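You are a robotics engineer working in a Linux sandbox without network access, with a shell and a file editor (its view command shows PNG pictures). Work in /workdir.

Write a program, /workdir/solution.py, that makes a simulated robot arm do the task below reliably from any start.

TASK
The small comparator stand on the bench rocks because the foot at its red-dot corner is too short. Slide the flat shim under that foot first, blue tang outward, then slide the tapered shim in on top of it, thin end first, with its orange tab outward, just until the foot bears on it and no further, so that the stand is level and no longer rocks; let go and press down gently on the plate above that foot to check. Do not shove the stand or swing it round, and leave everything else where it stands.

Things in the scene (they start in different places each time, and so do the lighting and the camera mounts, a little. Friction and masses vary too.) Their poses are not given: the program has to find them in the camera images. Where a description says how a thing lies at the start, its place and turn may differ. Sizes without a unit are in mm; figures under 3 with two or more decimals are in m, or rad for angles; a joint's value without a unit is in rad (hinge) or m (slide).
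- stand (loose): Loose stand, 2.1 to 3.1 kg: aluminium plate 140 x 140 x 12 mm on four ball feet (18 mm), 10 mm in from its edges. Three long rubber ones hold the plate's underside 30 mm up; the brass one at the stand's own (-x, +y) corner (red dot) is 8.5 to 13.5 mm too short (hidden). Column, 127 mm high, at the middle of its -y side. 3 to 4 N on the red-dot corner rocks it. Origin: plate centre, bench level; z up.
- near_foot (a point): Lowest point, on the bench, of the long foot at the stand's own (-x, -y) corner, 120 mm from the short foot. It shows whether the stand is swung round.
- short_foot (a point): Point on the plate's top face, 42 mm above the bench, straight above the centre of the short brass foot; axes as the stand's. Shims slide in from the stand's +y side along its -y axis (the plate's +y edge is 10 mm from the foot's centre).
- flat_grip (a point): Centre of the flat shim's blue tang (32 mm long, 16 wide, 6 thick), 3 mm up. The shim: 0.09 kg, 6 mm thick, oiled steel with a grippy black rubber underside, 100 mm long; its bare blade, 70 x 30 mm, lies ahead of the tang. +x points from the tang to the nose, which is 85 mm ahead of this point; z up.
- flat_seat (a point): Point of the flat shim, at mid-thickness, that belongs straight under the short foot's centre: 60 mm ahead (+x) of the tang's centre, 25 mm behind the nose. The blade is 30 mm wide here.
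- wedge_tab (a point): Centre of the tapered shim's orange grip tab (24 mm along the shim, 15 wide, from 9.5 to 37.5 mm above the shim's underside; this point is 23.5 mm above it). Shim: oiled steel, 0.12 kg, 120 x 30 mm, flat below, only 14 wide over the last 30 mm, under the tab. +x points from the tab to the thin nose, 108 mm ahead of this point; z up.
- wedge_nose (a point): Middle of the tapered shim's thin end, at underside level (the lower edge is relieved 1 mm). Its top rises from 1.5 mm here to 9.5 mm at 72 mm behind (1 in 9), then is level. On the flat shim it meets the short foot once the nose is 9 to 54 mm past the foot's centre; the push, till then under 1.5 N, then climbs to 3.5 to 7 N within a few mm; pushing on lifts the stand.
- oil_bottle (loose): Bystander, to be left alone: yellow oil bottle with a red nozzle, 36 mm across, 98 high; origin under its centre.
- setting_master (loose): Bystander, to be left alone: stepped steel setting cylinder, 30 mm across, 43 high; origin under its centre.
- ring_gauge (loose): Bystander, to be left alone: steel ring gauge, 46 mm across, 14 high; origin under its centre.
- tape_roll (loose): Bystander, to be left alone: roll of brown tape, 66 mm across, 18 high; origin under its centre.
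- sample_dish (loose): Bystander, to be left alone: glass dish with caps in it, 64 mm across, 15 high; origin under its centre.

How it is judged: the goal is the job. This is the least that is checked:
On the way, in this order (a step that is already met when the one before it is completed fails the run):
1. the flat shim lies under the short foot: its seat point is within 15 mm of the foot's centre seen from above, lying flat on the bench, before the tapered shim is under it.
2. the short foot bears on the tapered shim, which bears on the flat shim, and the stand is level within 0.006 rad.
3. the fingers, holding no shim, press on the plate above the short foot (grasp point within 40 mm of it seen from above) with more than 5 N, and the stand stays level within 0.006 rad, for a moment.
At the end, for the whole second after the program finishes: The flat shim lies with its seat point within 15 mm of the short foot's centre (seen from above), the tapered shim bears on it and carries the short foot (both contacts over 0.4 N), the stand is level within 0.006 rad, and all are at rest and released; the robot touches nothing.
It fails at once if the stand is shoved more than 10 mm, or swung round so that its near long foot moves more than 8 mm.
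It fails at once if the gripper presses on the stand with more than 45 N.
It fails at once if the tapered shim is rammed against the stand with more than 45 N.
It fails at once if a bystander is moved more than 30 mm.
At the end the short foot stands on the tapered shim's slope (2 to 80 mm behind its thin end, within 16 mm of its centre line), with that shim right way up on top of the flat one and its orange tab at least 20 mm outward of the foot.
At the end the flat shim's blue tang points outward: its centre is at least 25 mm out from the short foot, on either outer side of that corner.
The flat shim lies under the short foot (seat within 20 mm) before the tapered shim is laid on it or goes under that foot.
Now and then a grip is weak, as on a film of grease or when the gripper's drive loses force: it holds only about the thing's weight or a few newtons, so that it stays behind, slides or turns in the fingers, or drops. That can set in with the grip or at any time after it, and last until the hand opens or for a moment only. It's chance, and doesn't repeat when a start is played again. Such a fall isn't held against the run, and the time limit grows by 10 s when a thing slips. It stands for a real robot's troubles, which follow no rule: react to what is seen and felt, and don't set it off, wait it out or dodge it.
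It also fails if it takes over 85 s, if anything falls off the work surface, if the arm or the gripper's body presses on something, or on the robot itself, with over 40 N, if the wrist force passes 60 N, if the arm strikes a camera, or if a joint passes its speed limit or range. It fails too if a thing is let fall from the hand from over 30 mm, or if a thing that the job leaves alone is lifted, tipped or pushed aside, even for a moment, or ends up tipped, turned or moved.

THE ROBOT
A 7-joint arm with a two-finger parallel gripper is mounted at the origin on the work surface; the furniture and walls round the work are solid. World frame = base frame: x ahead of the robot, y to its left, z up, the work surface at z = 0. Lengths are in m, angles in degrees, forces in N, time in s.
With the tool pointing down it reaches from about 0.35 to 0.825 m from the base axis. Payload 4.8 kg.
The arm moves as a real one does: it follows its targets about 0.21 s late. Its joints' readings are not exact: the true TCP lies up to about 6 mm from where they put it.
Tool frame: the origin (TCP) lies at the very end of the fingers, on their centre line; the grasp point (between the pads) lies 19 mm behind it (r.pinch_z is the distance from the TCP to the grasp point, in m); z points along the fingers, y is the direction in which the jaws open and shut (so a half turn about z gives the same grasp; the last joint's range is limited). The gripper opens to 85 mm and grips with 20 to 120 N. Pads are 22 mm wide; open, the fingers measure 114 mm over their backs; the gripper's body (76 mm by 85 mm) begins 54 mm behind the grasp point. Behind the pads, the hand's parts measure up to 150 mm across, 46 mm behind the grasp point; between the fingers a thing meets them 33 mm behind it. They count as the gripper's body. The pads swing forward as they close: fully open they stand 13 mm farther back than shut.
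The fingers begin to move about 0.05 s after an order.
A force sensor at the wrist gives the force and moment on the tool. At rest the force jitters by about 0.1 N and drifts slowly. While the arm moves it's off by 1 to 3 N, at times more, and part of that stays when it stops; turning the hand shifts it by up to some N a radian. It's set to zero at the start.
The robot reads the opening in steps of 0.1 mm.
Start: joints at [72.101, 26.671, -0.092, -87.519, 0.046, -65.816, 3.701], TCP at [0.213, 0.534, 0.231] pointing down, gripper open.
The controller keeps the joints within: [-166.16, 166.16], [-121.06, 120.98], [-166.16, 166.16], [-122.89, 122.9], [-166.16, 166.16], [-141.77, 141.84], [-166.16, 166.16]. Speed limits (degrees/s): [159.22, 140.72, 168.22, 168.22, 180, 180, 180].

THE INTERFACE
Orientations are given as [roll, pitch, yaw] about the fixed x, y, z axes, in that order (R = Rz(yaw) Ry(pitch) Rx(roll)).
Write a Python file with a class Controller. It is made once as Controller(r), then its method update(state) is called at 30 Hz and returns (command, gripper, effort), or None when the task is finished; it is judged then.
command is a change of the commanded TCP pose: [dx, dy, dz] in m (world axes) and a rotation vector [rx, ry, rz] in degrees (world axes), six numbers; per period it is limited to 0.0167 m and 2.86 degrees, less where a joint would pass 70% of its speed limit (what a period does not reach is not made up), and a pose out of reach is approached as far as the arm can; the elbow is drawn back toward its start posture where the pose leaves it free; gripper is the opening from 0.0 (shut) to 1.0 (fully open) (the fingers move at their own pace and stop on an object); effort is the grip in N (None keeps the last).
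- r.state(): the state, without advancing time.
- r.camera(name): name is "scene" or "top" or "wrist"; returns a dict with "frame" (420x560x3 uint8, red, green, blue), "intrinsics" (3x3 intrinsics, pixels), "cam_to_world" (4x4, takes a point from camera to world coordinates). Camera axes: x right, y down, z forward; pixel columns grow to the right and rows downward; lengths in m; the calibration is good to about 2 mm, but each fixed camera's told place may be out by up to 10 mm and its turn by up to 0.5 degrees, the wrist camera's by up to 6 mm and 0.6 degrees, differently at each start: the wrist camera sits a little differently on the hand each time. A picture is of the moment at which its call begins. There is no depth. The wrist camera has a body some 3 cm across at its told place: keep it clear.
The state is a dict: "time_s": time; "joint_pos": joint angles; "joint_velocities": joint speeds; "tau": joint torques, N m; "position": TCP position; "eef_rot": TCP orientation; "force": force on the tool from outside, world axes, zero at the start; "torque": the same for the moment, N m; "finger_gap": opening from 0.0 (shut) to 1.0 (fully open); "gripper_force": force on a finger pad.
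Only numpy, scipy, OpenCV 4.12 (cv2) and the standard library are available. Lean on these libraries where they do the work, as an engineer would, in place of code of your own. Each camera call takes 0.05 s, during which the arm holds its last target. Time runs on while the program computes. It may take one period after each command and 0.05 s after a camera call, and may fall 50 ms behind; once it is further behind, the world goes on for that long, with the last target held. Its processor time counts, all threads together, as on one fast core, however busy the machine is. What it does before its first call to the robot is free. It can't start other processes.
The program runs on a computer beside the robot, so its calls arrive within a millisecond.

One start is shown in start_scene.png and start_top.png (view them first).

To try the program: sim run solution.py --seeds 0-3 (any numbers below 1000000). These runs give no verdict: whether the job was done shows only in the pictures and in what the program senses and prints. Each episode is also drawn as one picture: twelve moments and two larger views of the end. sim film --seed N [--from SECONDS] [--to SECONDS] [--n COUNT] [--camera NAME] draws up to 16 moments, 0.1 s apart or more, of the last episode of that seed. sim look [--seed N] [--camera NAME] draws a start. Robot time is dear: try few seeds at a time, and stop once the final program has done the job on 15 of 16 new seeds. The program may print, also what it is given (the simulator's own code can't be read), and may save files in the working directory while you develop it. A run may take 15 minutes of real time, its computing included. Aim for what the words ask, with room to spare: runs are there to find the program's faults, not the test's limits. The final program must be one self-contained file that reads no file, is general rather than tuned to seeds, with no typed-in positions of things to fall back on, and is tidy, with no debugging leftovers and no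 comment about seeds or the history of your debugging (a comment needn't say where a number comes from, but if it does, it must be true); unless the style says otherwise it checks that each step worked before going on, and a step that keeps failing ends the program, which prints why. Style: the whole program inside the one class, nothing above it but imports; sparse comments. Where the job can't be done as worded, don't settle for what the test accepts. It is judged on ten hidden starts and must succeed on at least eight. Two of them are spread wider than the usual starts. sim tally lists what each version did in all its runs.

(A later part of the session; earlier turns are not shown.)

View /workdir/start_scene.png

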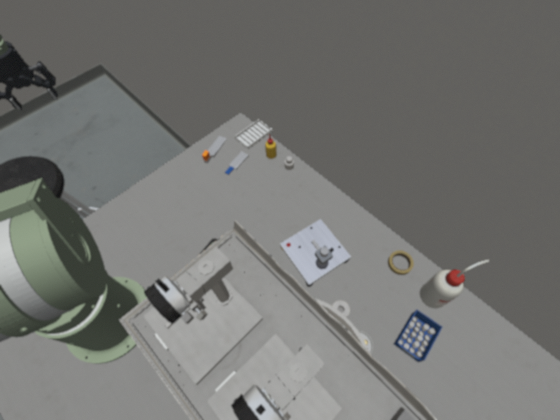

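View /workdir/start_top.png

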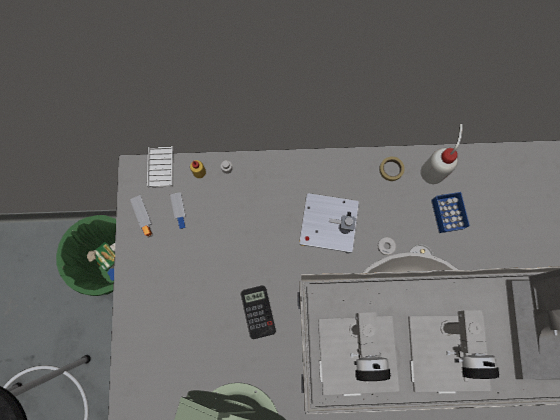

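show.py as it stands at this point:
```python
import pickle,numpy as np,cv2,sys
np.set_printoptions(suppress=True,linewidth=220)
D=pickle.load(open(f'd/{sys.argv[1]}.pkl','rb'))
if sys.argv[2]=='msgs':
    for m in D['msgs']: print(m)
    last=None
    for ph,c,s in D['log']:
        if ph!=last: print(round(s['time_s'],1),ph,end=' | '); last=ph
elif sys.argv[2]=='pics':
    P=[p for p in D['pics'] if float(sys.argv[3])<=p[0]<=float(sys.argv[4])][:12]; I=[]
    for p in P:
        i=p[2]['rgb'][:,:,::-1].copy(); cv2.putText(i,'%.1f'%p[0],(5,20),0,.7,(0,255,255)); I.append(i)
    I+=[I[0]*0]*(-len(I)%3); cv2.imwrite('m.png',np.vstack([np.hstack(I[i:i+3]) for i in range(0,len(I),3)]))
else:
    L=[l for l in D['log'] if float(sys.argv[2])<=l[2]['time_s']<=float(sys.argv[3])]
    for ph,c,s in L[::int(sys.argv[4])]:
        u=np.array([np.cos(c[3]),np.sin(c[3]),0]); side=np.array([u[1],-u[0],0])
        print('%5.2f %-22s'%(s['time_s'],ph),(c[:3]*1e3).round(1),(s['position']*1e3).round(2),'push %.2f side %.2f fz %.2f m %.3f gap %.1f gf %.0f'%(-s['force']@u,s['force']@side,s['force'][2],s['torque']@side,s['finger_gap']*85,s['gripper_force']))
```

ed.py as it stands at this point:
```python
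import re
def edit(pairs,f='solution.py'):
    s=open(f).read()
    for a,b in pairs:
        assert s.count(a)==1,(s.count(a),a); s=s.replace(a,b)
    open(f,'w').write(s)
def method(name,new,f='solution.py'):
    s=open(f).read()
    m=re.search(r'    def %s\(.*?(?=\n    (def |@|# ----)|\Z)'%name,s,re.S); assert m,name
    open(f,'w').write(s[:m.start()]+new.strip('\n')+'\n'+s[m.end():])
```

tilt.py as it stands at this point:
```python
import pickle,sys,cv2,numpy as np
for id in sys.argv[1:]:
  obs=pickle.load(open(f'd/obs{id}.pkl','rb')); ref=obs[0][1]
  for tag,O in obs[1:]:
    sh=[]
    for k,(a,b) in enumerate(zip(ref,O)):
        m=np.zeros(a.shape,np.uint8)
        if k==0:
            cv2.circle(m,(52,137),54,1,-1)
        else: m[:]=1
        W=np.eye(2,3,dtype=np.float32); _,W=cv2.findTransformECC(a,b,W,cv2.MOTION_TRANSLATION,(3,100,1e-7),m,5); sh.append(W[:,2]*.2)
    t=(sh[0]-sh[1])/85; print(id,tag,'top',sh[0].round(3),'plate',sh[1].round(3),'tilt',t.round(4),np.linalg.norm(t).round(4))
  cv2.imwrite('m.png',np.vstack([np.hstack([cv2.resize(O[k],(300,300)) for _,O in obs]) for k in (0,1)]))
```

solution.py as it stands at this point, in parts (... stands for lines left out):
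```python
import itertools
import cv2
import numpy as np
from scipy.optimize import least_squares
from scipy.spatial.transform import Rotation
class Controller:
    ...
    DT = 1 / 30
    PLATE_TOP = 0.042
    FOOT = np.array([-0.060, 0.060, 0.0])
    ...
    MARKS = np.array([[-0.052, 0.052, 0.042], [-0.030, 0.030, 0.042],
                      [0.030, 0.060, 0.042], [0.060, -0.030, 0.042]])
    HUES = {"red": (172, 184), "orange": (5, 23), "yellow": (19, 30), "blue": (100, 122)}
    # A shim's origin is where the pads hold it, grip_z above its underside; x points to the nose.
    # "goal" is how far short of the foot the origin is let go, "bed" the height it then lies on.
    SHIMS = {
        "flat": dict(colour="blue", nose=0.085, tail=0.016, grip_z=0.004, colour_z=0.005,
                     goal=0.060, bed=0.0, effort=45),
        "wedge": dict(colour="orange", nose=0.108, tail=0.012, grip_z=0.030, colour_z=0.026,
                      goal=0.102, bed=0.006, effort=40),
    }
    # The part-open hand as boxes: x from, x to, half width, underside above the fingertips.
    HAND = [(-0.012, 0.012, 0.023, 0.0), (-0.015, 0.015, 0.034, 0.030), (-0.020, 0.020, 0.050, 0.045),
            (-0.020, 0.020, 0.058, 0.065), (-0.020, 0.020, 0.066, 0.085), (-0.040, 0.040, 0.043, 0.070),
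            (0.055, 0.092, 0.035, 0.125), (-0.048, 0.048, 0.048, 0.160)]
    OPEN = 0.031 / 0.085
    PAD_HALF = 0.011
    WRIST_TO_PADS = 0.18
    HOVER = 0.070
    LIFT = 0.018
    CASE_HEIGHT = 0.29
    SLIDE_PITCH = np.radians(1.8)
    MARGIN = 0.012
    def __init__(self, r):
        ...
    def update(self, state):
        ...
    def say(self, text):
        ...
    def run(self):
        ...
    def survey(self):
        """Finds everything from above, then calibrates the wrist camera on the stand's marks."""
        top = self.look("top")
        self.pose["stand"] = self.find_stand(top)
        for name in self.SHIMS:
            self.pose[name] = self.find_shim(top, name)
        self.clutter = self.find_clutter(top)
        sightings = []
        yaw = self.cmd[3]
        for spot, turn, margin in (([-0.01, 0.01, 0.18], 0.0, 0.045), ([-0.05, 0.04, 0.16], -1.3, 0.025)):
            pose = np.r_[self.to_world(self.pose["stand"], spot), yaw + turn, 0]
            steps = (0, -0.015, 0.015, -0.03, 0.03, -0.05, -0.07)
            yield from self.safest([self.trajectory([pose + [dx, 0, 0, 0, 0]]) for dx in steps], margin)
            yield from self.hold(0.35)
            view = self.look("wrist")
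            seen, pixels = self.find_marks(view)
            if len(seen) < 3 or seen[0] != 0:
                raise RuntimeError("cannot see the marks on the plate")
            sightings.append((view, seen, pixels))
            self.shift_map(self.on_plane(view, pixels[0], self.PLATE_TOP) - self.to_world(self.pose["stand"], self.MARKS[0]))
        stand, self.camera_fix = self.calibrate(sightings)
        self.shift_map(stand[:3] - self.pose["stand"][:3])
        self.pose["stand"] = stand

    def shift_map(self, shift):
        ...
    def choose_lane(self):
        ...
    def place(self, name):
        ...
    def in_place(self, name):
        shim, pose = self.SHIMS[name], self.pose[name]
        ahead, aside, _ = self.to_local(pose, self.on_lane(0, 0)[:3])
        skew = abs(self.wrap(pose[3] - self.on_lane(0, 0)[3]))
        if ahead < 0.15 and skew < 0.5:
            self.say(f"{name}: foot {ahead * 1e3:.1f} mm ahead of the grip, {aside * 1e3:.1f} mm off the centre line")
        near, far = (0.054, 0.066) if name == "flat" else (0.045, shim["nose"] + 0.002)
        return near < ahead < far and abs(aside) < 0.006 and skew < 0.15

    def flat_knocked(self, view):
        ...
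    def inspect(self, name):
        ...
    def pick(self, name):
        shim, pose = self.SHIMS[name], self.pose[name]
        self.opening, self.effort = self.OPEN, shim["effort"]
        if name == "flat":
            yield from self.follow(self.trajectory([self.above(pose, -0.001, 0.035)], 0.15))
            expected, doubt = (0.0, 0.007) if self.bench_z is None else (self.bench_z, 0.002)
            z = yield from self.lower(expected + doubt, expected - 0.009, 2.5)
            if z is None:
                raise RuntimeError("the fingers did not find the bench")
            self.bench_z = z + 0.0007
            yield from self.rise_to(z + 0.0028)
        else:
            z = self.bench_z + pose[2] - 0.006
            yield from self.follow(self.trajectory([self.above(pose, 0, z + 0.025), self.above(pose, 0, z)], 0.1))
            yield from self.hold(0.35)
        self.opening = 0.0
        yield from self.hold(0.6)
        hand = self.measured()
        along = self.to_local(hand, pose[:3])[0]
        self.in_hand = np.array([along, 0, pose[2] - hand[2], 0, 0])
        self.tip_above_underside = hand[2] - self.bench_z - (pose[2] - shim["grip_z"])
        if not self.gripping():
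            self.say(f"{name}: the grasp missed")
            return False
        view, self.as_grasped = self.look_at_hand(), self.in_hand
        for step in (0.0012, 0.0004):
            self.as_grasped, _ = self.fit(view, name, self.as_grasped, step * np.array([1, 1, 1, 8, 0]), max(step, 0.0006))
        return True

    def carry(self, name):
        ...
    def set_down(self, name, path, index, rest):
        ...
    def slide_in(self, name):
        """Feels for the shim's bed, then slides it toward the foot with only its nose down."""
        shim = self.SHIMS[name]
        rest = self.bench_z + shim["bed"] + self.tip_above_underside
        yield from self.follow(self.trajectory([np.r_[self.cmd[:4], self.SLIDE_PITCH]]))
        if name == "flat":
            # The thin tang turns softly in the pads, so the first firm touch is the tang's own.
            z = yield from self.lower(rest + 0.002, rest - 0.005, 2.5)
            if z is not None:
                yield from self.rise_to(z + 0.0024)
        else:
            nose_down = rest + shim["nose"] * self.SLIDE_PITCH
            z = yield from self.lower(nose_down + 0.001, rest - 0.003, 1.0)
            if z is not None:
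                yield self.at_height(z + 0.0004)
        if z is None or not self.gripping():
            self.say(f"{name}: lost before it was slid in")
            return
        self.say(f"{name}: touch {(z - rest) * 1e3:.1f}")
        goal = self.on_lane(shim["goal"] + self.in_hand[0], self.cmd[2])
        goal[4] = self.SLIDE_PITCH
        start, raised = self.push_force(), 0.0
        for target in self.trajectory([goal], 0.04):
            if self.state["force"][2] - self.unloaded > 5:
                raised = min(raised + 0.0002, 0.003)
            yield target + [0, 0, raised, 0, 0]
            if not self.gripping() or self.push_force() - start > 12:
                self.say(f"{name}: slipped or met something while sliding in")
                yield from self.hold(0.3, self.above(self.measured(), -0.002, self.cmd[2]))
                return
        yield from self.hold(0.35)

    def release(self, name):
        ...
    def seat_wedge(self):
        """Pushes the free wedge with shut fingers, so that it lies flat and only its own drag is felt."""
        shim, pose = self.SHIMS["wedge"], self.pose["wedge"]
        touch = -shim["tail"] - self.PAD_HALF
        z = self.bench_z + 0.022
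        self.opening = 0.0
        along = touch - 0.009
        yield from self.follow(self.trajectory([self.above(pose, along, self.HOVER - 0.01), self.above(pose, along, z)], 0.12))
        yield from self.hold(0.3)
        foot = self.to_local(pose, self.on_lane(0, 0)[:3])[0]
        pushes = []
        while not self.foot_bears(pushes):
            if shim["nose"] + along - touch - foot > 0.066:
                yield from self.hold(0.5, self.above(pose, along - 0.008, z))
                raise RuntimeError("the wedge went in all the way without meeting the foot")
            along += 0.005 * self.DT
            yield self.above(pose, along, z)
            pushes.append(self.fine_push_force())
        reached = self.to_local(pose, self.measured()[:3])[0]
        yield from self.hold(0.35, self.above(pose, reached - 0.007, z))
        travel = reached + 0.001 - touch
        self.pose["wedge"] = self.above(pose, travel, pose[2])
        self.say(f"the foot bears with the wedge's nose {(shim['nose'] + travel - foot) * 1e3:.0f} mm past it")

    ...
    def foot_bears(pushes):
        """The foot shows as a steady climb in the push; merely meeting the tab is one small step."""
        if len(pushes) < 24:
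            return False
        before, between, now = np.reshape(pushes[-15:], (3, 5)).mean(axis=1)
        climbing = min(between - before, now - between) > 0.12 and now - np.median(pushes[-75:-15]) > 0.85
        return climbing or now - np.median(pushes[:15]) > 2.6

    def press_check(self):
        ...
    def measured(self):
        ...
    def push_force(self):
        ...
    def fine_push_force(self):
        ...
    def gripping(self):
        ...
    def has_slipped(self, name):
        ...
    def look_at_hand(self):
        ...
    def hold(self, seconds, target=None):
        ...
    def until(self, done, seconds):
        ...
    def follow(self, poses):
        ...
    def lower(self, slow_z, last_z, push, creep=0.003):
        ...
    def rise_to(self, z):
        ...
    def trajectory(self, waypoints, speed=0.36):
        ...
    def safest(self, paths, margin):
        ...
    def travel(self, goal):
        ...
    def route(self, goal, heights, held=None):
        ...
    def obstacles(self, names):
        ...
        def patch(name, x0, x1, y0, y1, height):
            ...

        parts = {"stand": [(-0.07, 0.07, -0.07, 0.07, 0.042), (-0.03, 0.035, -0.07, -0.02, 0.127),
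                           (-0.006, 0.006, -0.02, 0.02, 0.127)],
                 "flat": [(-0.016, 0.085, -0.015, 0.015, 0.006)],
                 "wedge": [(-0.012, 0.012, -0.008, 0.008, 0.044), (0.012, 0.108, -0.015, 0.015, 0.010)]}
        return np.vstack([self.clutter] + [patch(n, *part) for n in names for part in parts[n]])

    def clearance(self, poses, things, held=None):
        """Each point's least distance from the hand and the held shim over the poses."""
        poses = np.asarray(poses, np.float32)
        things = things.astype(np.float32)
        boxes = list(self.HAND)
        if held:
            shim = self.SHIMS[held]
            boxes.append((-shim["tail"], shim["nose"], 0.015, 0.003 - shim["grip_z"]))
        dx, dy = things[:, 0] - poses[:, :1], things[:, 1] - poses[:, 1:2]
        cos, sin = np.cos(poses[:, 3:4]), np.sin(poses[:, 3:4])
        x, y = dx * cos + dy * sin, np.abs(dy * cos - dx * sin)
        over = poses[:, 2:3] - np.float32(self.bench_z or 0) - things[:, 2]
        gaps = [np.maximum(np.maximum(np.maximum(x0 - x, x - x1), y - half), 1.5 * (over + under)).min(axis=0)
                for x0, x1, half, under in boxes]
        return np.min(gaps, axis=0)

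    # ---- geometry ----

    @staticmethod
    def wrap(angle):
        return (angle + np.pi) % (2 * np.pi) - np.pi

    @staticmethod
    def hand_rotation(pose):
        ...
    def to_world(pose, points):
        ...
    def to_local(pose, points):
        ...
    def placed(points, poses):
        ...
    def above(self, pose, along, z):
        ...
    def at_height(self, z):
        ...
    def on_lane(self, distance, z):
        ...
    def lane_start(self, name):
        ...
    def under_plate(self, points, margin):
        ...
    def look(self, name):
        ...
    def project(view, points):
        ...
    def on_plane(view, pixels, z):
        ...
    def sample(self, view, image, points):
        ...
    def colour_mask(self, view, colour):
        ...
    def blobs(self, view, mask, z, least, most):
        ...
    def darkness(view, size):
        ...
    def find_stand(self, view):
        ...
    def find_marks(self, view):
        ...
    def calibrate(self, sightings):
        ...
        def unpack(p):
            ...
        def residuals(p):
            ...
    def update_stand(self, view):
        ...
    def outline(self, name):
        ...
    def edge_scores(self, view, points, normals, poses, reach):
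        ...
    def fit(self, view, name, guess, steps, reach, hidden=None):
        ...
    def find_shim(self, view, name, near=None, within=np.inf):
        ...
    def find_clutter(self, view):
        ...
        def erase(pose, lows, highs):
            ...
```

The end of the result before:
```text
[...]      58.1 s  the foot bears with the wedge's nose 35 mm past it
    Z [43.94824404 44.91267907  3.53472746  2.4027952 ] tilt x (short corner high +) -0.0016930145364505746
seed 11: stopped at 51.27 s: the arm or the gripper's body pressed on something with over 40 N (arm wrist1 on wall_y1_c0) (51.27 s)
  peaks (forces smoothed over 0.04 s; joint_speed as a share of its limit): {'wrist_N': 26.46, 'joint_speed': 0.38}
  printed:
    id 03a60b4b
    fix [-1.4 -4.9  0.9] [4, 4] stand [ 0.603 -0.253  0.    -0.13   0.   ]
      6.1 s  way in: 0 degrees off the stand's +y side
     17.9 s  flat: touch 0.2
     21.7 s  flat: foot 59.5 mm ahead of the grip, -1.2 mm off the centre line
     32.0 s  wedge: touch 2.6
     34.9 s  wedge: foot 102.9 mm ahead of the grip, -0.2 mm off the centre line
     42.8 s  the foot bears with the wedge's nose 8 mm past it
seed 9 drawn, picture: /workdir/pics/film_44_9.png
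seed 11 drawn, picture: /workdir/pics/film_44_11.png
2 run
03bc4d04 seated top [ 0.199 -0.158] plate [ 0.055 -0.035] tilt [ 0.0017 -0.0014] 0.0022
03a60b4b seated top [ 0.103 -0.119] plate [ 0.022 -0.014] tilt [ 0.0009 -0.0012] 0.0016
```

```bash
cd /workdir; python3 -c "
import pickle,numpy as np
D=pickle.load(open('d/03bc4d04.pkl','rb'))
print([(round(s['time_s'],2),p,s['force'].round(),s['position'].round(4)) for p,c,s in D['log'] if np.linalg.norm(s['force'])>28][::3])
for m in D['msgs']:
  if m[1]=='wedge':print(m)"; python3 show.py 03bc4d04 28.8 36 6; python3 show.py 03bc4d04 pics 28.5 37;  sim film --seed 11 --from 50.5 --to 51.3 --n 4 --camera top
```

View /workdir/pics/film_44_11.png

View /workdir/m.png

```text
[(27.52, 'place/pick', array([-11.,  -1.,  27.]), array([0.4691, 0.1335, 0.029 ])), (33.43, 'place/pick', array([-10.,   1.,  30.]), array([0.4463, 0.1066, 0.0278])), (33.53, 'place/pick', array([-11.,   0.,  39.]), array([0.4463, 0.1066, 0.0278])), (33.63, 'place/pick', array([-9.,  1., 38.]), array([0.4463, 0.1067, 0.0277])), (38.6, 'place/pick', array([-9.,  0., 28.]), array([0.446 , 0.1066, 0.028 ])), (38.7, 'place/pick', array([-10.,   0.,  33.]), array([0.4461, 0.1067, 0.028 ])), (38.8, 'place/pick', array([-11.,  -0.,  38.]), array([0.4461, 0.1067, 0.028 ])), (38.95, 'place/carry', array([-13.,  -0.,  46.]), array([0.4461, 0.1067, 0.0279])), (39.05, 'place/carry', array([-13.,  -0.,  49.]), array([0.4461, 0.1067, 0.0279]))]
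(28.0, 'wedge', array([ 0.4, -0.4, -0.8, -3.2,  0. ]), array([0., 0., 0., 0., 0.]), -0.571, 42)
(28.4, 'wedge', array([ 0.4, -0.4, -0.8, -3.2,  0. ]), array([0., 0., 0., 0., 0.]), -0.563, 42)
(28.7, 'wedge', array([ 0.4, -0.4, -0.8, -3.2,  0. ]), array([0., 0., 0., 0., 0.]), -0.565, 42)
(29.0, 'wedge', array([ 0.4, -0.4, -0.8, -3.2,  0. ]), array([0., 0., 0., 0., 0.]), -0.571, 42)
(29.3, 'wedge', array([ 0.4, -0.4, -0.8, -3.2,  0. ]), array([ -5.,   0.,   0.,   0., 175.]), 0.387, 23)
(34.1, 'wedge', array([ 0. , -0.4, -1.2,  3.2,  0. ]), array([0., 0., 0., 0., 0.]), -0.477, 22)
(34.4, 'wedge', array([ 0. , -0.4, -1.2,  3.2,  0. ]), array([  0.,   0.,   0.,   0., 125.]), 0.325, 20)
(39.2, 'wedge', array([ 0.4, -0.4, -1.2, -3.2,  0. ]), array([0., 0., 0., 0., 0.]), -0.463, 41)
(39.5, 'wedge', array([ 0.4, -0.4, -1.2, -3.2,  0. ]), array([0., 0., 0., 0., 0.]), -0.414, 41)
(39.8, 'wedge', array([ 0.4, -0.4, -1.2, -3.2,  0. ]), array([0., 0., 0., 0., 0.]), -0.397, 41)
28.82 place/carry            [460.8 121.6  47.1] [466.6  128.08  51.15] push 1.70 side 3.69 fz -1.27 m -0.017 gap 13.6 gf 42
29.07 place/carry            [454.9 112.7  47.1] [461.18 120.41  51.17] push 1.79 side 4.10 fz -1.21 m -0.019 gap 13.6 gf 42
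29.27 place/carry            [448.9 103.4  47.1] [456.51 113.5   50.82] push 0.46 side 4.64 fz -1.28 m -0.021 gap 13.7 gf 35
29.52 place/carry            [447.9 102.   43.6] [450.94 104.39  50.35] push 1.18 side 4.76 fz -1.05 m 0.034 gap 14.1 gf 19
29.72 place/carry            [447.9 102.   39.5] [449.31 104.06  47.06] push 1.57 side 5.17 fz -0.71 m -0.001 gap 14.1 gf 19
29.92 place/carry            [447.9 102.   37.1] [451.2  104.04  42.35] push 1.81 side 4.88 fz -0.54 m 0.001 gap 14.1 gf 18
30.12 place/carry            [447.9 102.   35.7] [449.72 104.    38.54] push 1.33 side 4.45 fz -1.06 m 0.025 gap 14.1 gf 18
30.32 place/release          [447.9 102.   37.7] [447.95 103.4   36.92] push 1.64 side 4.15 fz -0.84 m -0.002 gap 14.1 gf 17
30.52 place/inspect          [447.9 102.   37.9] [447.63 102.26  36.56] push 1.66 side 4.58 fz -0.31 m 0.015 gap 31.0 gf 0
30.72 place/inspect          [447.9 102.   45.2] [447.93 101.94  37.42] push 1.50 side 4.82 fz -0.41 m 0.014 gap 31.0 gf 0
30.92 place/inspect          [447.7 102.4  54.3] [447.5  102.13  45.38] push 1.19 side 4.32 fz 0.06 m 0.022 gap 31.0 gf 0
31.12 place/inspect          [444.  110.4  60.7] [446.59 103.45  54.48] push 1.11 side 4.68 fz 0.04 m 0.031 gap 31.0 gf 0
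31.32 place/inspect          [438.9 121.1  68. ] [442.97 111.02  61.12] push 1.70 side 4.67 fz -0.37 m 0.017 gap 31.0 gf 0
31.52 place/inspect          [437.5 124.1  70. ] [439.84 121.58  68.13] push 1.72 side 4.83 fz -0.00 m -0.004 gap 31.0 gf 0
31.72 place/inspect          [437.5 124.1  70. ] [439.61 124.28  71.32] push 1.43 side 4.68 fz -0.36 m 0.029 gap 31.0 gf 0
31.97 place/pick             [438.6 121.8  67.8] [439.72 123.64  71.44] push 1.10 side 4.12 fz -0.27 m 0.038 gap 31.0 gf 0
32.17 place/pick             [443.  112.9  59.1] [438.11 122.84  69.46] push 2.14 side 4.97 fz -0.44 m -0.016 gap 31.0 gf 0
32.37 place/pick             [446.3 106.4  51. ] [444.06 113.94  62.28] push 1.44 side 4.61 fz -0.24 m 0.025 gap 31.0 gf 0
32.57 place/pick             [446.4 106.2  39. ] [445.64 106.91  50.47] push 1.75 side 4.93 fz 0.05 m 0.025 gap 31.0 gf 0
32.77 place/pick             [446.4 106.2  28.4] [446.63 105.8   39.3 ] push 0.99 side 4.18 fz -0.31 m 0.022 gap 31.0 gf 0
32.97 place/pick             [446.4 106.2  27.6] [445.83 105.87  29.98] push 1.30 side 4.48 fz -0.21 m -0.000 gap 31.0 gf 0
33.17 place/pick             [446.4 106.2  27.6] [446.28 106.14  28.23] push 0.95 side 4.61 fz -0.12 m 0.010 gap 31.0 gf 0
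33.37 place/pick             [446.4 106.2  27.6] [446.23 106.51  27.82] push 1.19 side 4.55 fz -0.48 m 0.018 gap 15.2 gf 0
33.57 place/pick             [446.4 106.2  27.6] [446.28 106.6   27.79] push 5.52 side 10.26 fz 42.04 m -0.769 gap 13.7 gf 45
33.77 place/pick             [446.4 106.2  27.6] [446.28 106.89  27.4 ] push -0.16 side 4.20 fz 3.91 m 0.261 gap 13.7 gf 41
34.02 place/carry            [446.4 106.2  31.7] [445.53 107.24  26.94] push 1.19 side 4.51 fz -0.07 m 0.056 gap 14.3 gf 22
34.27 place/carry            [446.4 106.2  41.9] [445.98 106.85  33.35] push 1.04 side 4.08 fz -1.59 m 0.032 gap 14.3 gf 21
34.52 place/carry            [445.  103.2  45. ] [444.63 103.9   43.52] push 1.41 side 4.36 fz -1.55 m -0.015 gap 13.6 gf 45
34.72 place/carry            [445.  103.2  40.2] [443.59 102.11  45.28] push 1.62 side 4.37 fz -1.11 m -0.053 gap 13.6 gf 45
34.92 place/carry            [445.  103.2  36.8] [444.12 102.91  43.09] push 1.12 side 4.58 fz -1.42 m -0.027 gap 13.6 gf 45
35.12 place/carry            [445.  103.2  34.8] [444.72 104.    37.94] push 0.99 side 6.04 fz 2.16 m 0.389 gap 13.6 gf 46
35.32 place/carry            [445.  103.2  36.2] [446.28 104.67  36.06] push 2.33 side 5.48 fz 2.31 m 0.177 gap 13.6 gf 46
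35.52 place/release          [445.  103.2  36.2] [446.66 104.33  35.87] push 1.43 side 5.13 fz -0.36 m 0.018 gap 24.3 gf 0
35.72 place/inspect          [445.  103.2  39. ] [446.64 104.65  35.69] push 1.43 side 5.03 fz -0.29 m 0.020 gap 31.0 gf 0
35.92 place/inspect          [445.  103.2  49.5] [446.28 104.52  39.24] push 1.89 side 5.20 fz -0.57 m 0.022 gap 31.0 gf 0
picture: /workdir/pics/part_0_11.png
```

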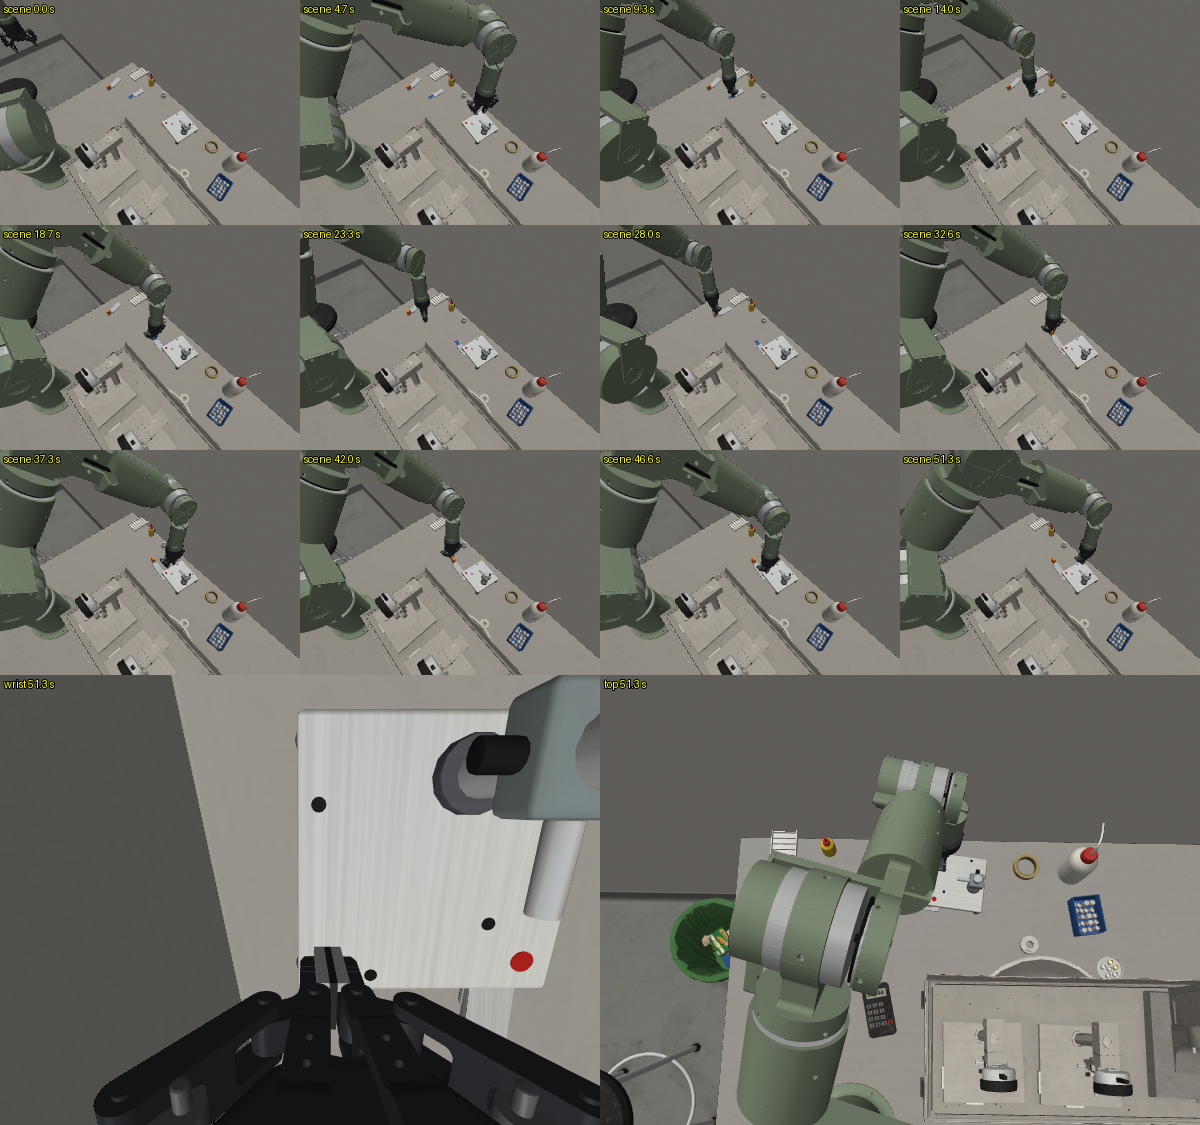

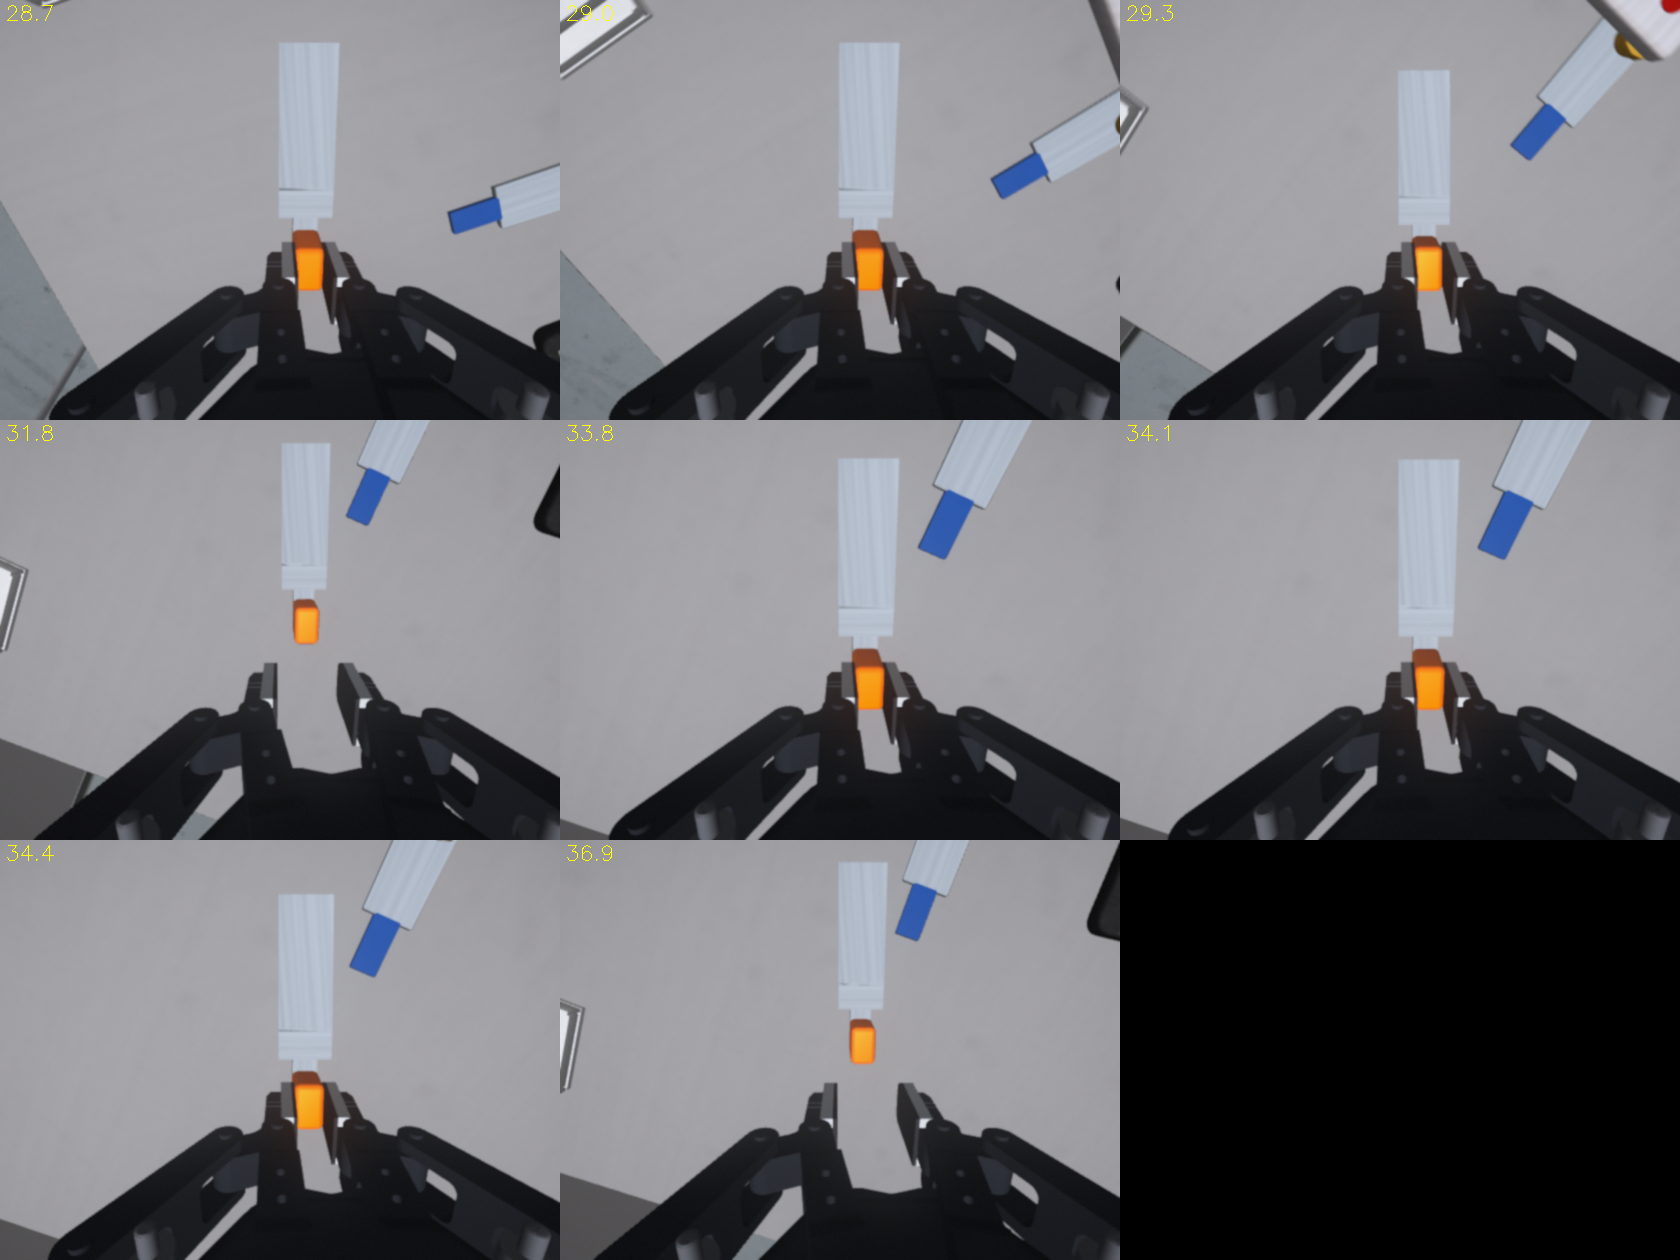

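```bash
cd /workdir; cat > prof.py <<'E'
import pickle,numpy as np,sys
np.set_printoptions(suppress=True,linewidth=250)
for id in sys.argv[1:]:
    D=pickle.load(open(f'd/{id}.pkl','rb')); L=[l for l in D['log'] if l[0]=='seat_wedge']
    a=L[0][1][3]; m=np.array([s['torque'][:2]@[-np.sin(a),np.cos(a)]/.18 for _,_,s in L]); f=np.array([-s['force'][:2]@[np.cos(a),np.sin(a)] for _,_,s in L])
    n=len(m)//6*6
    for x in (m,f): print(id,(x[-n:].reshape(-1,6).mean(1)-np.median(x[:15])).round(2))
E
python3 prof.py 03bc4d04 03a60b4b 03a2822f 039fdc1d; python3 show.py 03a60b4b 31.8 33.6 3
```

```text
03bc4d04 [-0.01  0.01 -0.04 -0.03 -0.04 -0.04 -0.02 -0.01  0.2   0.41  0.35  0.3   0.41  0.39  0.38  0.37  0.35  0.35  0.41  0.35  0.31  0.4   0.42  0.36  0.41  0.42  0.4   0.41  0.4   0.37  0.29  0.35  0.39  0.38  0.41  0.56  0.93  1.26]
03bc4d04 [ 0.01  0.02  0.16  0.19  0.01 -0.13 -0.01 -0.03  0.35  0.31  0.25  0.28  0.36  0.47  0.38  0.33  0.4   0.34  0.4   0.36  0.46  0.54  0.58  0.34  0.37  0.33  0.38  0.43  0.39  0.44  0.25  0.36  0.36  0.3   0.32  0.45  0.71  1.15]
03a60b4b [ 0.01  0.02 -0.05 -0.01 -0.01 -0.01  0.   -0.    0.22  0.34  0.49  0.84]
03a60b4b [ 0.03  0.06  0.16 -0.09 -0.05 -0.21 -0.2  -0.19  0.02  0.46  0.57  0.87]
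03a2822f [-0.   -0.   -0.02 -0.06 -0.08 -0.06 -0.07 -0.07  0.36  0.32  0.35  0.32  0.29  0.23  0.27  0.27  0.31  0.29  0.29  0.3   0.31  0.32  0.28  0.29  0.26  0.27  0.29  0.3   0.31  0.33  0.35  0.38  0.35  0.36  0.28  0.27  0.35  0.34  0.35  0.36  0.57
  0.88  1.27  1.63  2.06]
03a2822f [-0.11  0.08 -0.05 -0.21 -0.26 -0.33 -0.39 -0.19  0.2   0.26  0.32  0.28  0.19 -0.01  0.03  0.17  0.4   0.26  0.33  0.22  0.32  0.39  0.19  0.21  0.08  0.01  0.09  0.2   0.12  0.23  0.13  0.34  0.19  0.4   0.25  0.17  0.33  0.35  0.56  0.43  0.67
  0.85  1.29  1.56  1.99]
039fdc1d [-0.02  0.   -0.   -0.03  0.   -0.01 -0.03  0.15  0.37  0.29  0.24  0.3   0.28  0.3   0.3   0.36  0.45  0.71  0.99  1.4   1.84  2.28]
039fdc1d [-0.04 -0.03 -0.06 -0.1   0.02  0.04  0.03  0.17  0.4   0.36  0.17  0.32  0.13  0.23  0.2   0.39  0.37  0.39  0.79  1.33  1.65  1.97]
31.82 place/slide_in         [567.6 -58.7  37.1] [567.83 -58.27  38.39] push 3.46 side 0.23 fz -0.66 m 0.024 gap 13.6 gf 41
31.92 place/slide_in         [567.6 -58.7  36.8] [567.86 -58.27  38.12] push 3.59 side 0.09 fz -0.15 m 0.039 gap 13.6 gf 41
32.02 place/slide_in         [567.6 -58.7  38.4] [567.84 -58.26  37.84] push 3.69 side 0.16 fz 0.35 m 0.064 gap 13.6 gf 41
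32.12 place/slide_in         [567.5 -59.7  38.4] [567.7  -58.32  38.03] push 3.37 side -0.07 fz 0.02 m 0.084 gap 13.6 gf 41
32.22 place/slide_in         [567.2 -61.6  38.4] [567.73 -58.66  38.63] push 3.44 side 0.18 fz -0.98 m 0.003 gap 13.6 gf 41
32.32 place/slide_in         [566.9 -64.5  38.4] [567.59 -59.73  39.12] push 3.20 side 0.09 fz -1.08 m -0.004 gap 13.6 gf 41
32.42 place/slide_in         [566.4 -68.   38.4] [567.38 -61.78  39.29] push 3.27 side 0.48 fz -0.90 m -0.008 gap 13.6 gf 41
32.52 place/slide_in         [565.9 -71.9  38.4] [567.11 -64.71  39.19] push 3.61 side 0.52 fz -1.34 m 0.003 gap 13.6 gf 41
32.62 place/slide_in         [565.4 -75.8  38.4] [566.52 -68.19  39.03] push 3.46 side 0.25 fz -1.08 m 0.014 gap 13.6 gf 41
32.72 place/slide_in         [564.9 -79.5  38.4] [565.97 -71.96  38.95] push 3.62 side 0.36 fz -1.29 m 0.011 gap 13.6 gf 41
32.82 place/slide_in         [564.5 -82.6  38.4] [565.49 -75.72  38.99] push 3.39 side 0.27 fz -1.23 m 0.011 gap 13.6 gf 41
32.92 place/slide_in         [564.2 -84.9  38.4] [565.09 -79.16  39.07] push 3.73 side 0.20 fz -1.32 m 0.019 gap 13.6 gf 41
33.02 place/slide_in         [564.  -86.2  38.4] [564.74 -82.03  39.12] push 3.54 side 0.28 fz -0.97 m 0.019 gap 13.6 gf 41
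33.12 place/slide_in         [564.  -86.4  38.4] [564.47 -84.09  39.12] push 3.32 side 0.71 fz -1.04 m -0.011 gap 13.6 gf 41
33.22 place/slide_in         [564.  -86.4  38.4] [564.29 -85.2   39.09] push 3.59 side 0.60 fz -1.33 m -0.026 gap 13.6 gf 41
33.32 place/slide_in         [564.  -86.4  38.4] [564.22 -85.59  39.06] push 3.48 side 0.37 fz -1.42 m -0.037 gap 13.6 gf 41
33.42 place/slide_in         [564.  -86.4  38.4] [564.2  -85.7   39.06] push 3.38 side 0.38 fz -1.49 m -0.045 gap 13.6 gf 41
33.52 place/release          [564.  -86.4  38.4] [564.24 -85.79  39.1 ] push 3.44 side 0.28 fz 0.13 m 0.027 gap 19.5 gf 0
```

```bash
cd /workdir; python3 - <<'E'
from ed import *
edit([("goal=0.060, bed","goal=0.062, bed"),("goal=0.102","goal=0.105"),
('near, far = (0.054, 0.066) if name == "flat" else (0.045, shim["nose"] + 0.002)','near, far = (0.055, 0.067) if name == "flat" else (0.045, shim["nose"] + 0.003)'),
('self.opening, self.effort = self.OPEN, shim["effort"]','self.opening, self.effort = self.OPEN, 20'),
('''            yield from self.hold(0.35)
        self.opening = 0.0
        yield from self.hold(0.6)
        hand = self.measured()
''','''            yield from self.hold(0.15)
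            # The closing pads press the shim down, so the arm is first made ready to yield upward.
            yield from self.hold(0.2, self.at_height(z + 0.0025))
        self.opening = 0.0
        yield from self.until(lambda: self.state["gripper_force"] > 10, 0.6)
        hand = self.measured()
        yield from self.hold(0.15)
        self.effort = shim["effort"]
        yield from self.hold(0.25)
'''),
('''        pushes = []
        while not self.foot_bears(pushes):
''','''        pushes, stop = [], np.inf
        while along < stop:
'''),
('''            pushes.append(self.fine_push_force())
''','''            pushes.append(self.fine_push_force())
            # The unshimmed corner sags on the rubber feet: it is level a little way into the climb.
            if self.foot_bears(pushes):
                stop = min(stop, along + 0.002)
            if len(pushes) > 20 and np.mean(pushes[-3:]) - np.median(pushes[:15]) > 2.3:
                break
'''),
('''        climbing = min(between - before, now - between) > 0.12 and now - np.median(pushes[-75:-15]) > 0.85
        return climbing or now - np.median(pushes[:15]) > 2.6
''','''        drag = np.median(pushes[-75:-15])
        return min(between - before, now - between) > 0.12 and now - max(drag, np.median(pushes[:15]) + 0.3) > 0.8
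'''),
('''        self.say(f"{name}: touch {(z - rest) * 1e3:.1f}")\n''',''),
])
method('clearance','''
    def clearance(self, poses, things, held=None):
        """Each point's least distance from the wrist, the hand and the held shim over the poses."""
        poses, things = np.asarray(poses, np.float32), things.astype(np.float32)
        hand = list(self.HAND)
        if held:
            shim = self.SHIMS[held]
            hand.append((-shim["tail"], shim["nose"], 0.015, 0.003 - shim["grip_z"]))
        dx, dy = things[:, 0] - poses[:, :1], things[:, 1] - poses[:, 1:2]
        over = poses[:, 2:3] - np.float32(self.bench_z or 0) - things[:, 2]
        gaps = []
        for heading, boxes in ((poses[:, 3:4], hand), (np.arctan2(poses[:, 1:2], poses[:, :1]), [self.WRIST])):
            cos, sin = np.cos(heading), np.sin(heading)
            x, y = dx * cos + dy * sin, np.abs(dy * cos - dx * sin)
            gaps += [np.maximum(np.maximum(np.maximum(x0 - x, x - x1), y - half), 1.5 * (over + under)).min(axis=0)
                     for x0, x1, half, under in boxes]
        return np.min(gaps, axis=0)
''')
edit([("    OPEN =","    WRIST = (-0.058, 0.058, 0.080, 0.340)  # likewise, but facing away from the arm's base\n    OPEN =")])
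s=open('tilttail.py').read()
s=s.replace("        Z=[]\n","        print((yield from s.press_check())); yield from s.observe('pressed')\n        Z=[]\n")
open('tilttail.py','w').write(s)
E
OMP_NUM_THREADS=1 python3 offline.py all | awk '$2=="ERR" || $5!=0 || $13<3 || $24<3'; cat solution.py devtail.py tilttail.py > dev.py; sim run dev.py --seeds 16,29 | tee o.txt; python3 tilt.py $(awk '/ id /{print $2}' o.txt) 2>/dev/null; python3 prof.py $(awk '/ id /{print $2}' o.txt)
```

```text
6 st    3 lane   22 n 1919 0.10 flat yaw    3 room  94 h  18 T 1.8 cpu 0.00 wedge yaw  -25 room  14 h  18 T 2.7 cpu 0.01
7 st  -32 lane  -15 n 1915 0.08 flat yaw   10 room  43 h  63 T 5.4 cpu 0.10 wedge yaw  -18 room  14 h  63 T 3.5 cpu 0.03
12 st   -7 lane   90 n 1818 0.07 flat yaw   15 room  17 h  63 T 3.6 cpu 0.03 wedge yaw   -9 room  54 h  18 T 1.3 cpu 0.00
17 st    9 lane    7 n 2138 0.09 flat yaw   20 room  50 h  18 T 3.6 cpu 0.01 wedge yaw  -12 room  71 h  18 T 1.6 cpu 0.00
18 st    0 lane   22 n 1997 0.07 flat yaw   -4 room  92 h  63 T 2.5 cpu 0.02 wedge yaw   -9 room  65 h  18 T 1.6 cpu 0.00
23 st  -31 lane    7 n 1907 0.08 flat yaw   18 room   0 h  63 T 4.6 cpu 0.05 wedge yaw   -7 room  47 h  18 T 2.3 cpu 0.00
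26 st   12 lane  -22 n 1835 0.08 flat yaw    0 room  75 h  18 T 4.1 cpu 0.02 wedge yaw   17 room  93 h  18 T 2.8 cpu 0.00
27 st    8 lane   53 n 2280 0.07 flat yaw   34 room 109 h  63 T 2.7 cpu 0.02 wedge yaw  -21 room  46 h  18 T 1.2 cpu 0.00
31 st   10 lane   22 n 2038 0.09 flat yaw   -7 room  56 h  18 T 3.3 cpu 0.02 wedge yaw   -5 room  16 h 118 T 2.4 cpu 0.04
32 st  -13 lane   53 n 1980 0.07 flat yaw    9 room  23 h  18 T 1.6 cpu 0.00 wedge yaw    5 room  44 h  18 T 2.8 cpu 0.01
36 st   -7 lane   60 n 1779 0.07 flat yaw  -31 room  71 h  18 T 1.9 cpu 0.00 wedge yaw    3 room  38 h  18 T 1.9 cpu 0.00
37 st   -9 lane    0 n 1907 0.07 flat yaw  -23 room   2 h  18 T 1.9 cpu 0.00 wedge yaw   -5 room 156 h  18 T 2.3 cpu 0.00
39 st  -17 lane   22 n 1794 0.07 flat yaw    2 room  55 h  18 T 3.5 cpu 0.01 wedge yaw  -18 room  21 h  18 T 2.9 cpu 0.01
41 st   13 lane   -7 n 1681 0.07 flat yaw    1 room   5 h  18 T 2.3 cpu 0.01 wedge yaw  -25 room  80 h  18 T 1.6 cpu 0.00
44 st   37 lane  -15 n 1984 0.07 flat yaw  -12 room  18 h  18 T 2.0 cpu 0.00 wedge yaw   21 room  98 h  18 T 2.2 cpu 0.00
52 st  -26 lane   22 n 1839 0.07 flat yaw  -21 room  57 h  18 T 1.9 cpu 0.00 wedge yaw   13 room 159 h  18 T 2.6 cpu 0.00
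54 st   18 lane   30 n 1733 0.09 flat yaw  -24 room  24 h  63 T 2.4 cpu 0.01 wedge yaw   -3 room  60 h  18 T 1.2 cpu 0.00
62 st   -5 lane   45 n 1588 0.07 flat yaw    3 room  24 h  63 T 2.2 cpu 0.01 wedge yaw  -18 room  44 h  18 T 1.4 cpu 0.00
67 st   -5 lane    7 n 2041 0.08 flat yaw  -12 room 104 h  18 T 2.5 cpu 0.00 wedge yaw  -12 room  25 h  18 T 2.7 cpu 0.02
72 st  -19 lane   22 n 1800 0.07 flat yaw   -5 room  39 h  18 T 3.5 cpu 0.02 wedge yaw  -10 room  20 h  18 T 2.9 cpu 0.00
73 st   21 lane  -22 n 1991 0.07 flat yaw   33 room  33 h  18 T 3.9 cpu 0.00 wedge yaw  -14 room  62 h  18 T 2.4 cpu 0.00
75 st   -7 lane    0 n 2192 0.08 flat yaw   27 room   2 h  18 T 3.5 cpu 0.03 wedge yaw  -13 room  50 h  18 T 2.1 cpu 0.00
77 st  -15 lane   45 n 1791 0.07 flat yaw  -28 room  31 h  18 T 2.0 cpu 0.01 wedge yaw  -22 room  44 h  18 T 1.8 cpu 0.00
78 st   11 lane    0 n 2008 0.07 flat yaw   28 room   2 h  18 T 3.0 cpu 0.02 wedge yaw  -13 room  74 h  18 T 1.7 cpu 0.00
87 st   -6 lane   15 n 2107 0.08 flat yaw  -21 room  46 h  18 T 1.6 cpu 0.00 wedge yaw  -24 room 122 h  18 T 1.8 cpu 0.00
91 st    4 lane   30 n 2210 0.08 flat yaw    3 room  76 h  18 T 1.9 cpu 0.00 wedge yaw   10 room  51 h  18 T 1.7 cpu 0.00
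93 st    7 lane   38 n 1716 0.08 flat yaw    5 room  46 h  18 T 2.2 cpu 0.00 wedge yaw  -43 room  27 h  18 T 1.6 cpu 0.00
94 st  -24 lane    7 n 1855 0.07 flat yaw  -15 room   2 h  18 T 2.3 cpu 0.00 wedge yaw   30 room  76 h  18 T 3.2 cpu 0.00
102 st  -27 lane   30 n 1903 0.08 flat yaw   17 room  69 h  18 T 2.5 cpu 0.00 wedge yaw    4 room  69 h  18 T 2.2 cpu 0.00
109 st  -21 lane    0 n 1936 0.08 flat yaw    2 room  37 h  18 T 3.8 cpu 0.01 wedge yaw  -18 room  -5 h  18 T 2.1 cpu 0.00
114 st    3 lane  -15 n 1867 0.08 flat yaw    3 room   2 h  18 T 2.5 cpu 0.00 wedge yaw   29 room 110 h  18 T 3.1 cpu 0.00
123 st  -27 lane    0 n 1959 0.08 flat yaw   15 room  -1 h  63 T 4.3 cpu 0.06 wedge yaw    6 room 145 h  18 T 3.5 cpu 0.05
125 st  -23 lane   15 n 1803 0.09 flat yaw    4 room  32 h  18 T 2.4 cpu 0.00 wedge yaw   -0 room  24 h  18 T 2.1 cpu 0.01
seed 16: ran (95.18 s, 0.15 s of it while the program computed)
  peaks (forces smoothed over 0.04 s; joint_speed as a share of its limit): {'wrist_N': 11.53, 'joint_speed': 0.39}
  printed:
    id 03a9ae76
    fix [ 1.5 -4.8  5. ] [4, 4] stand [ 0.486 -0.135  0.     0.053  0.   ]
      5.5 s  way in: 0 degrees off the stand's +y side
     13.2 s  flat: slipping, setting it down
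     21.4 s  flat: dropped
     39.1 s  flat: foot 61.8 mm ahead of the grip, -1.8 mm off the centre line
     51.0 s  wedge: foot 106.0 mm ahead of the grip, 0.3 mm off the centre line
     64.6 s  the foot bears with the wedge's nose 34 mm past it
     72.5 s  pressed with 10.3 N: the plate gave 0.17 mm
    True
    Z [43.9725982  44.9202419   3.36302833  2.2176728 ] tilt x (short corner high +) -0.001456470640670668
seed 29: ran (71.6 s)
  peaks (forces smoothed over 0.04 s; joint_speed as a share of its limit): {'wrist_N': 49.1, 'joint_speed': 0.38}
  printed:
    id 03ac01c2
    fix [ 1.1 -4.5  5. ] [4, 4] stand [ 0.529 -0.164  0.     0.017  0.   ]
      5.6 s  way in: 0 degrees off the stand's +y side
     21.6 s  flat: foot 60.9 mm ahead of the grip, -0.8 mm off the centre line
     33.6 s  wedge: foot 106.0 mm ahead of the grip, -0.7 mm off the centre line
     42.8 s  the foot bears with the wedge's nose 11 mm past it
     50.3 s  pressed with 9.8 N: the plate gave 0.15 mm
    True
    Z [44.43430948 45.30238238  3.67169144  2.57597238] tilt x (short corner high +) -0.001043327729131043
seed 16 drawn, picture: /workdir/pics/film_46_16.png
seed 29 drawn, picture: /workdir/pics/film_46_29.png
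2 run
03a9ae76 seated top [ 0.317 -0.324] plate [ 0.102 -0.082] tilt [ 0.0025 -0.0028] 0.0038
03a9ae76 pressed top [ 0.292 -0.359] plate [ 0.135 -0.086] tilt [ 0.0018 -0.0032] 0.0037
03ac01c2 seated top [ 0.286 -0.345] plate [ 0.047 -0.054] tilt [ 0.0028 -0.0034] 0.0044
03ac01c2 pressed top [ 0.295 -0.356] plate [ 0.053 -0.059] tilt [ 0.0028 -0.0035] 0.0045
03a9ae76 [-0.01  0.03  0.03  0.04  0.02  0.02  0.    0.08  0.36  0.33  0.27  0.25  0.31  0.29  0.28  0.32  0.31  0.35  0.32  0.35  0.27  0.33  0.39  0.35  0.39  0.39  0.41  0.36  0.34  0.32  0.36  0.3   0.3   0.32  0.31  0.41  0.69  1.09  1.54  1.96]
03a9ae76 [-0.01  0.02  0.03  0.09  0.08 -0.1  -0.   -0.02  0.26  0.07 -0.08 -0.02  0.06  0.11  0.17  0.23  0.15  0.3   0.3   0.36  0.2   0.22  0.39  0.45  0.38  0.53  0.35  0.29  0.14  0.23  0.31  0.19  0.31  0.27  0.14  0.24  0.53  1.02  1.4   1.9 ]
03ac01c2 [-0.01 -0.03 -0.04 -0.05 -0.06 -0.04 -0.05 -0.06  0.13  0.26  0.29  0.27  0.43  0.71  0.85  1.11  1.51  1.97]
03ac01c2 [-0.07  0.13  0.17  0.27  0.26  0.43  0.51  0.26  0.66  0.72  0.81  0.52  0.72  1.04  1.04  1.38  1.95  2.12]
```

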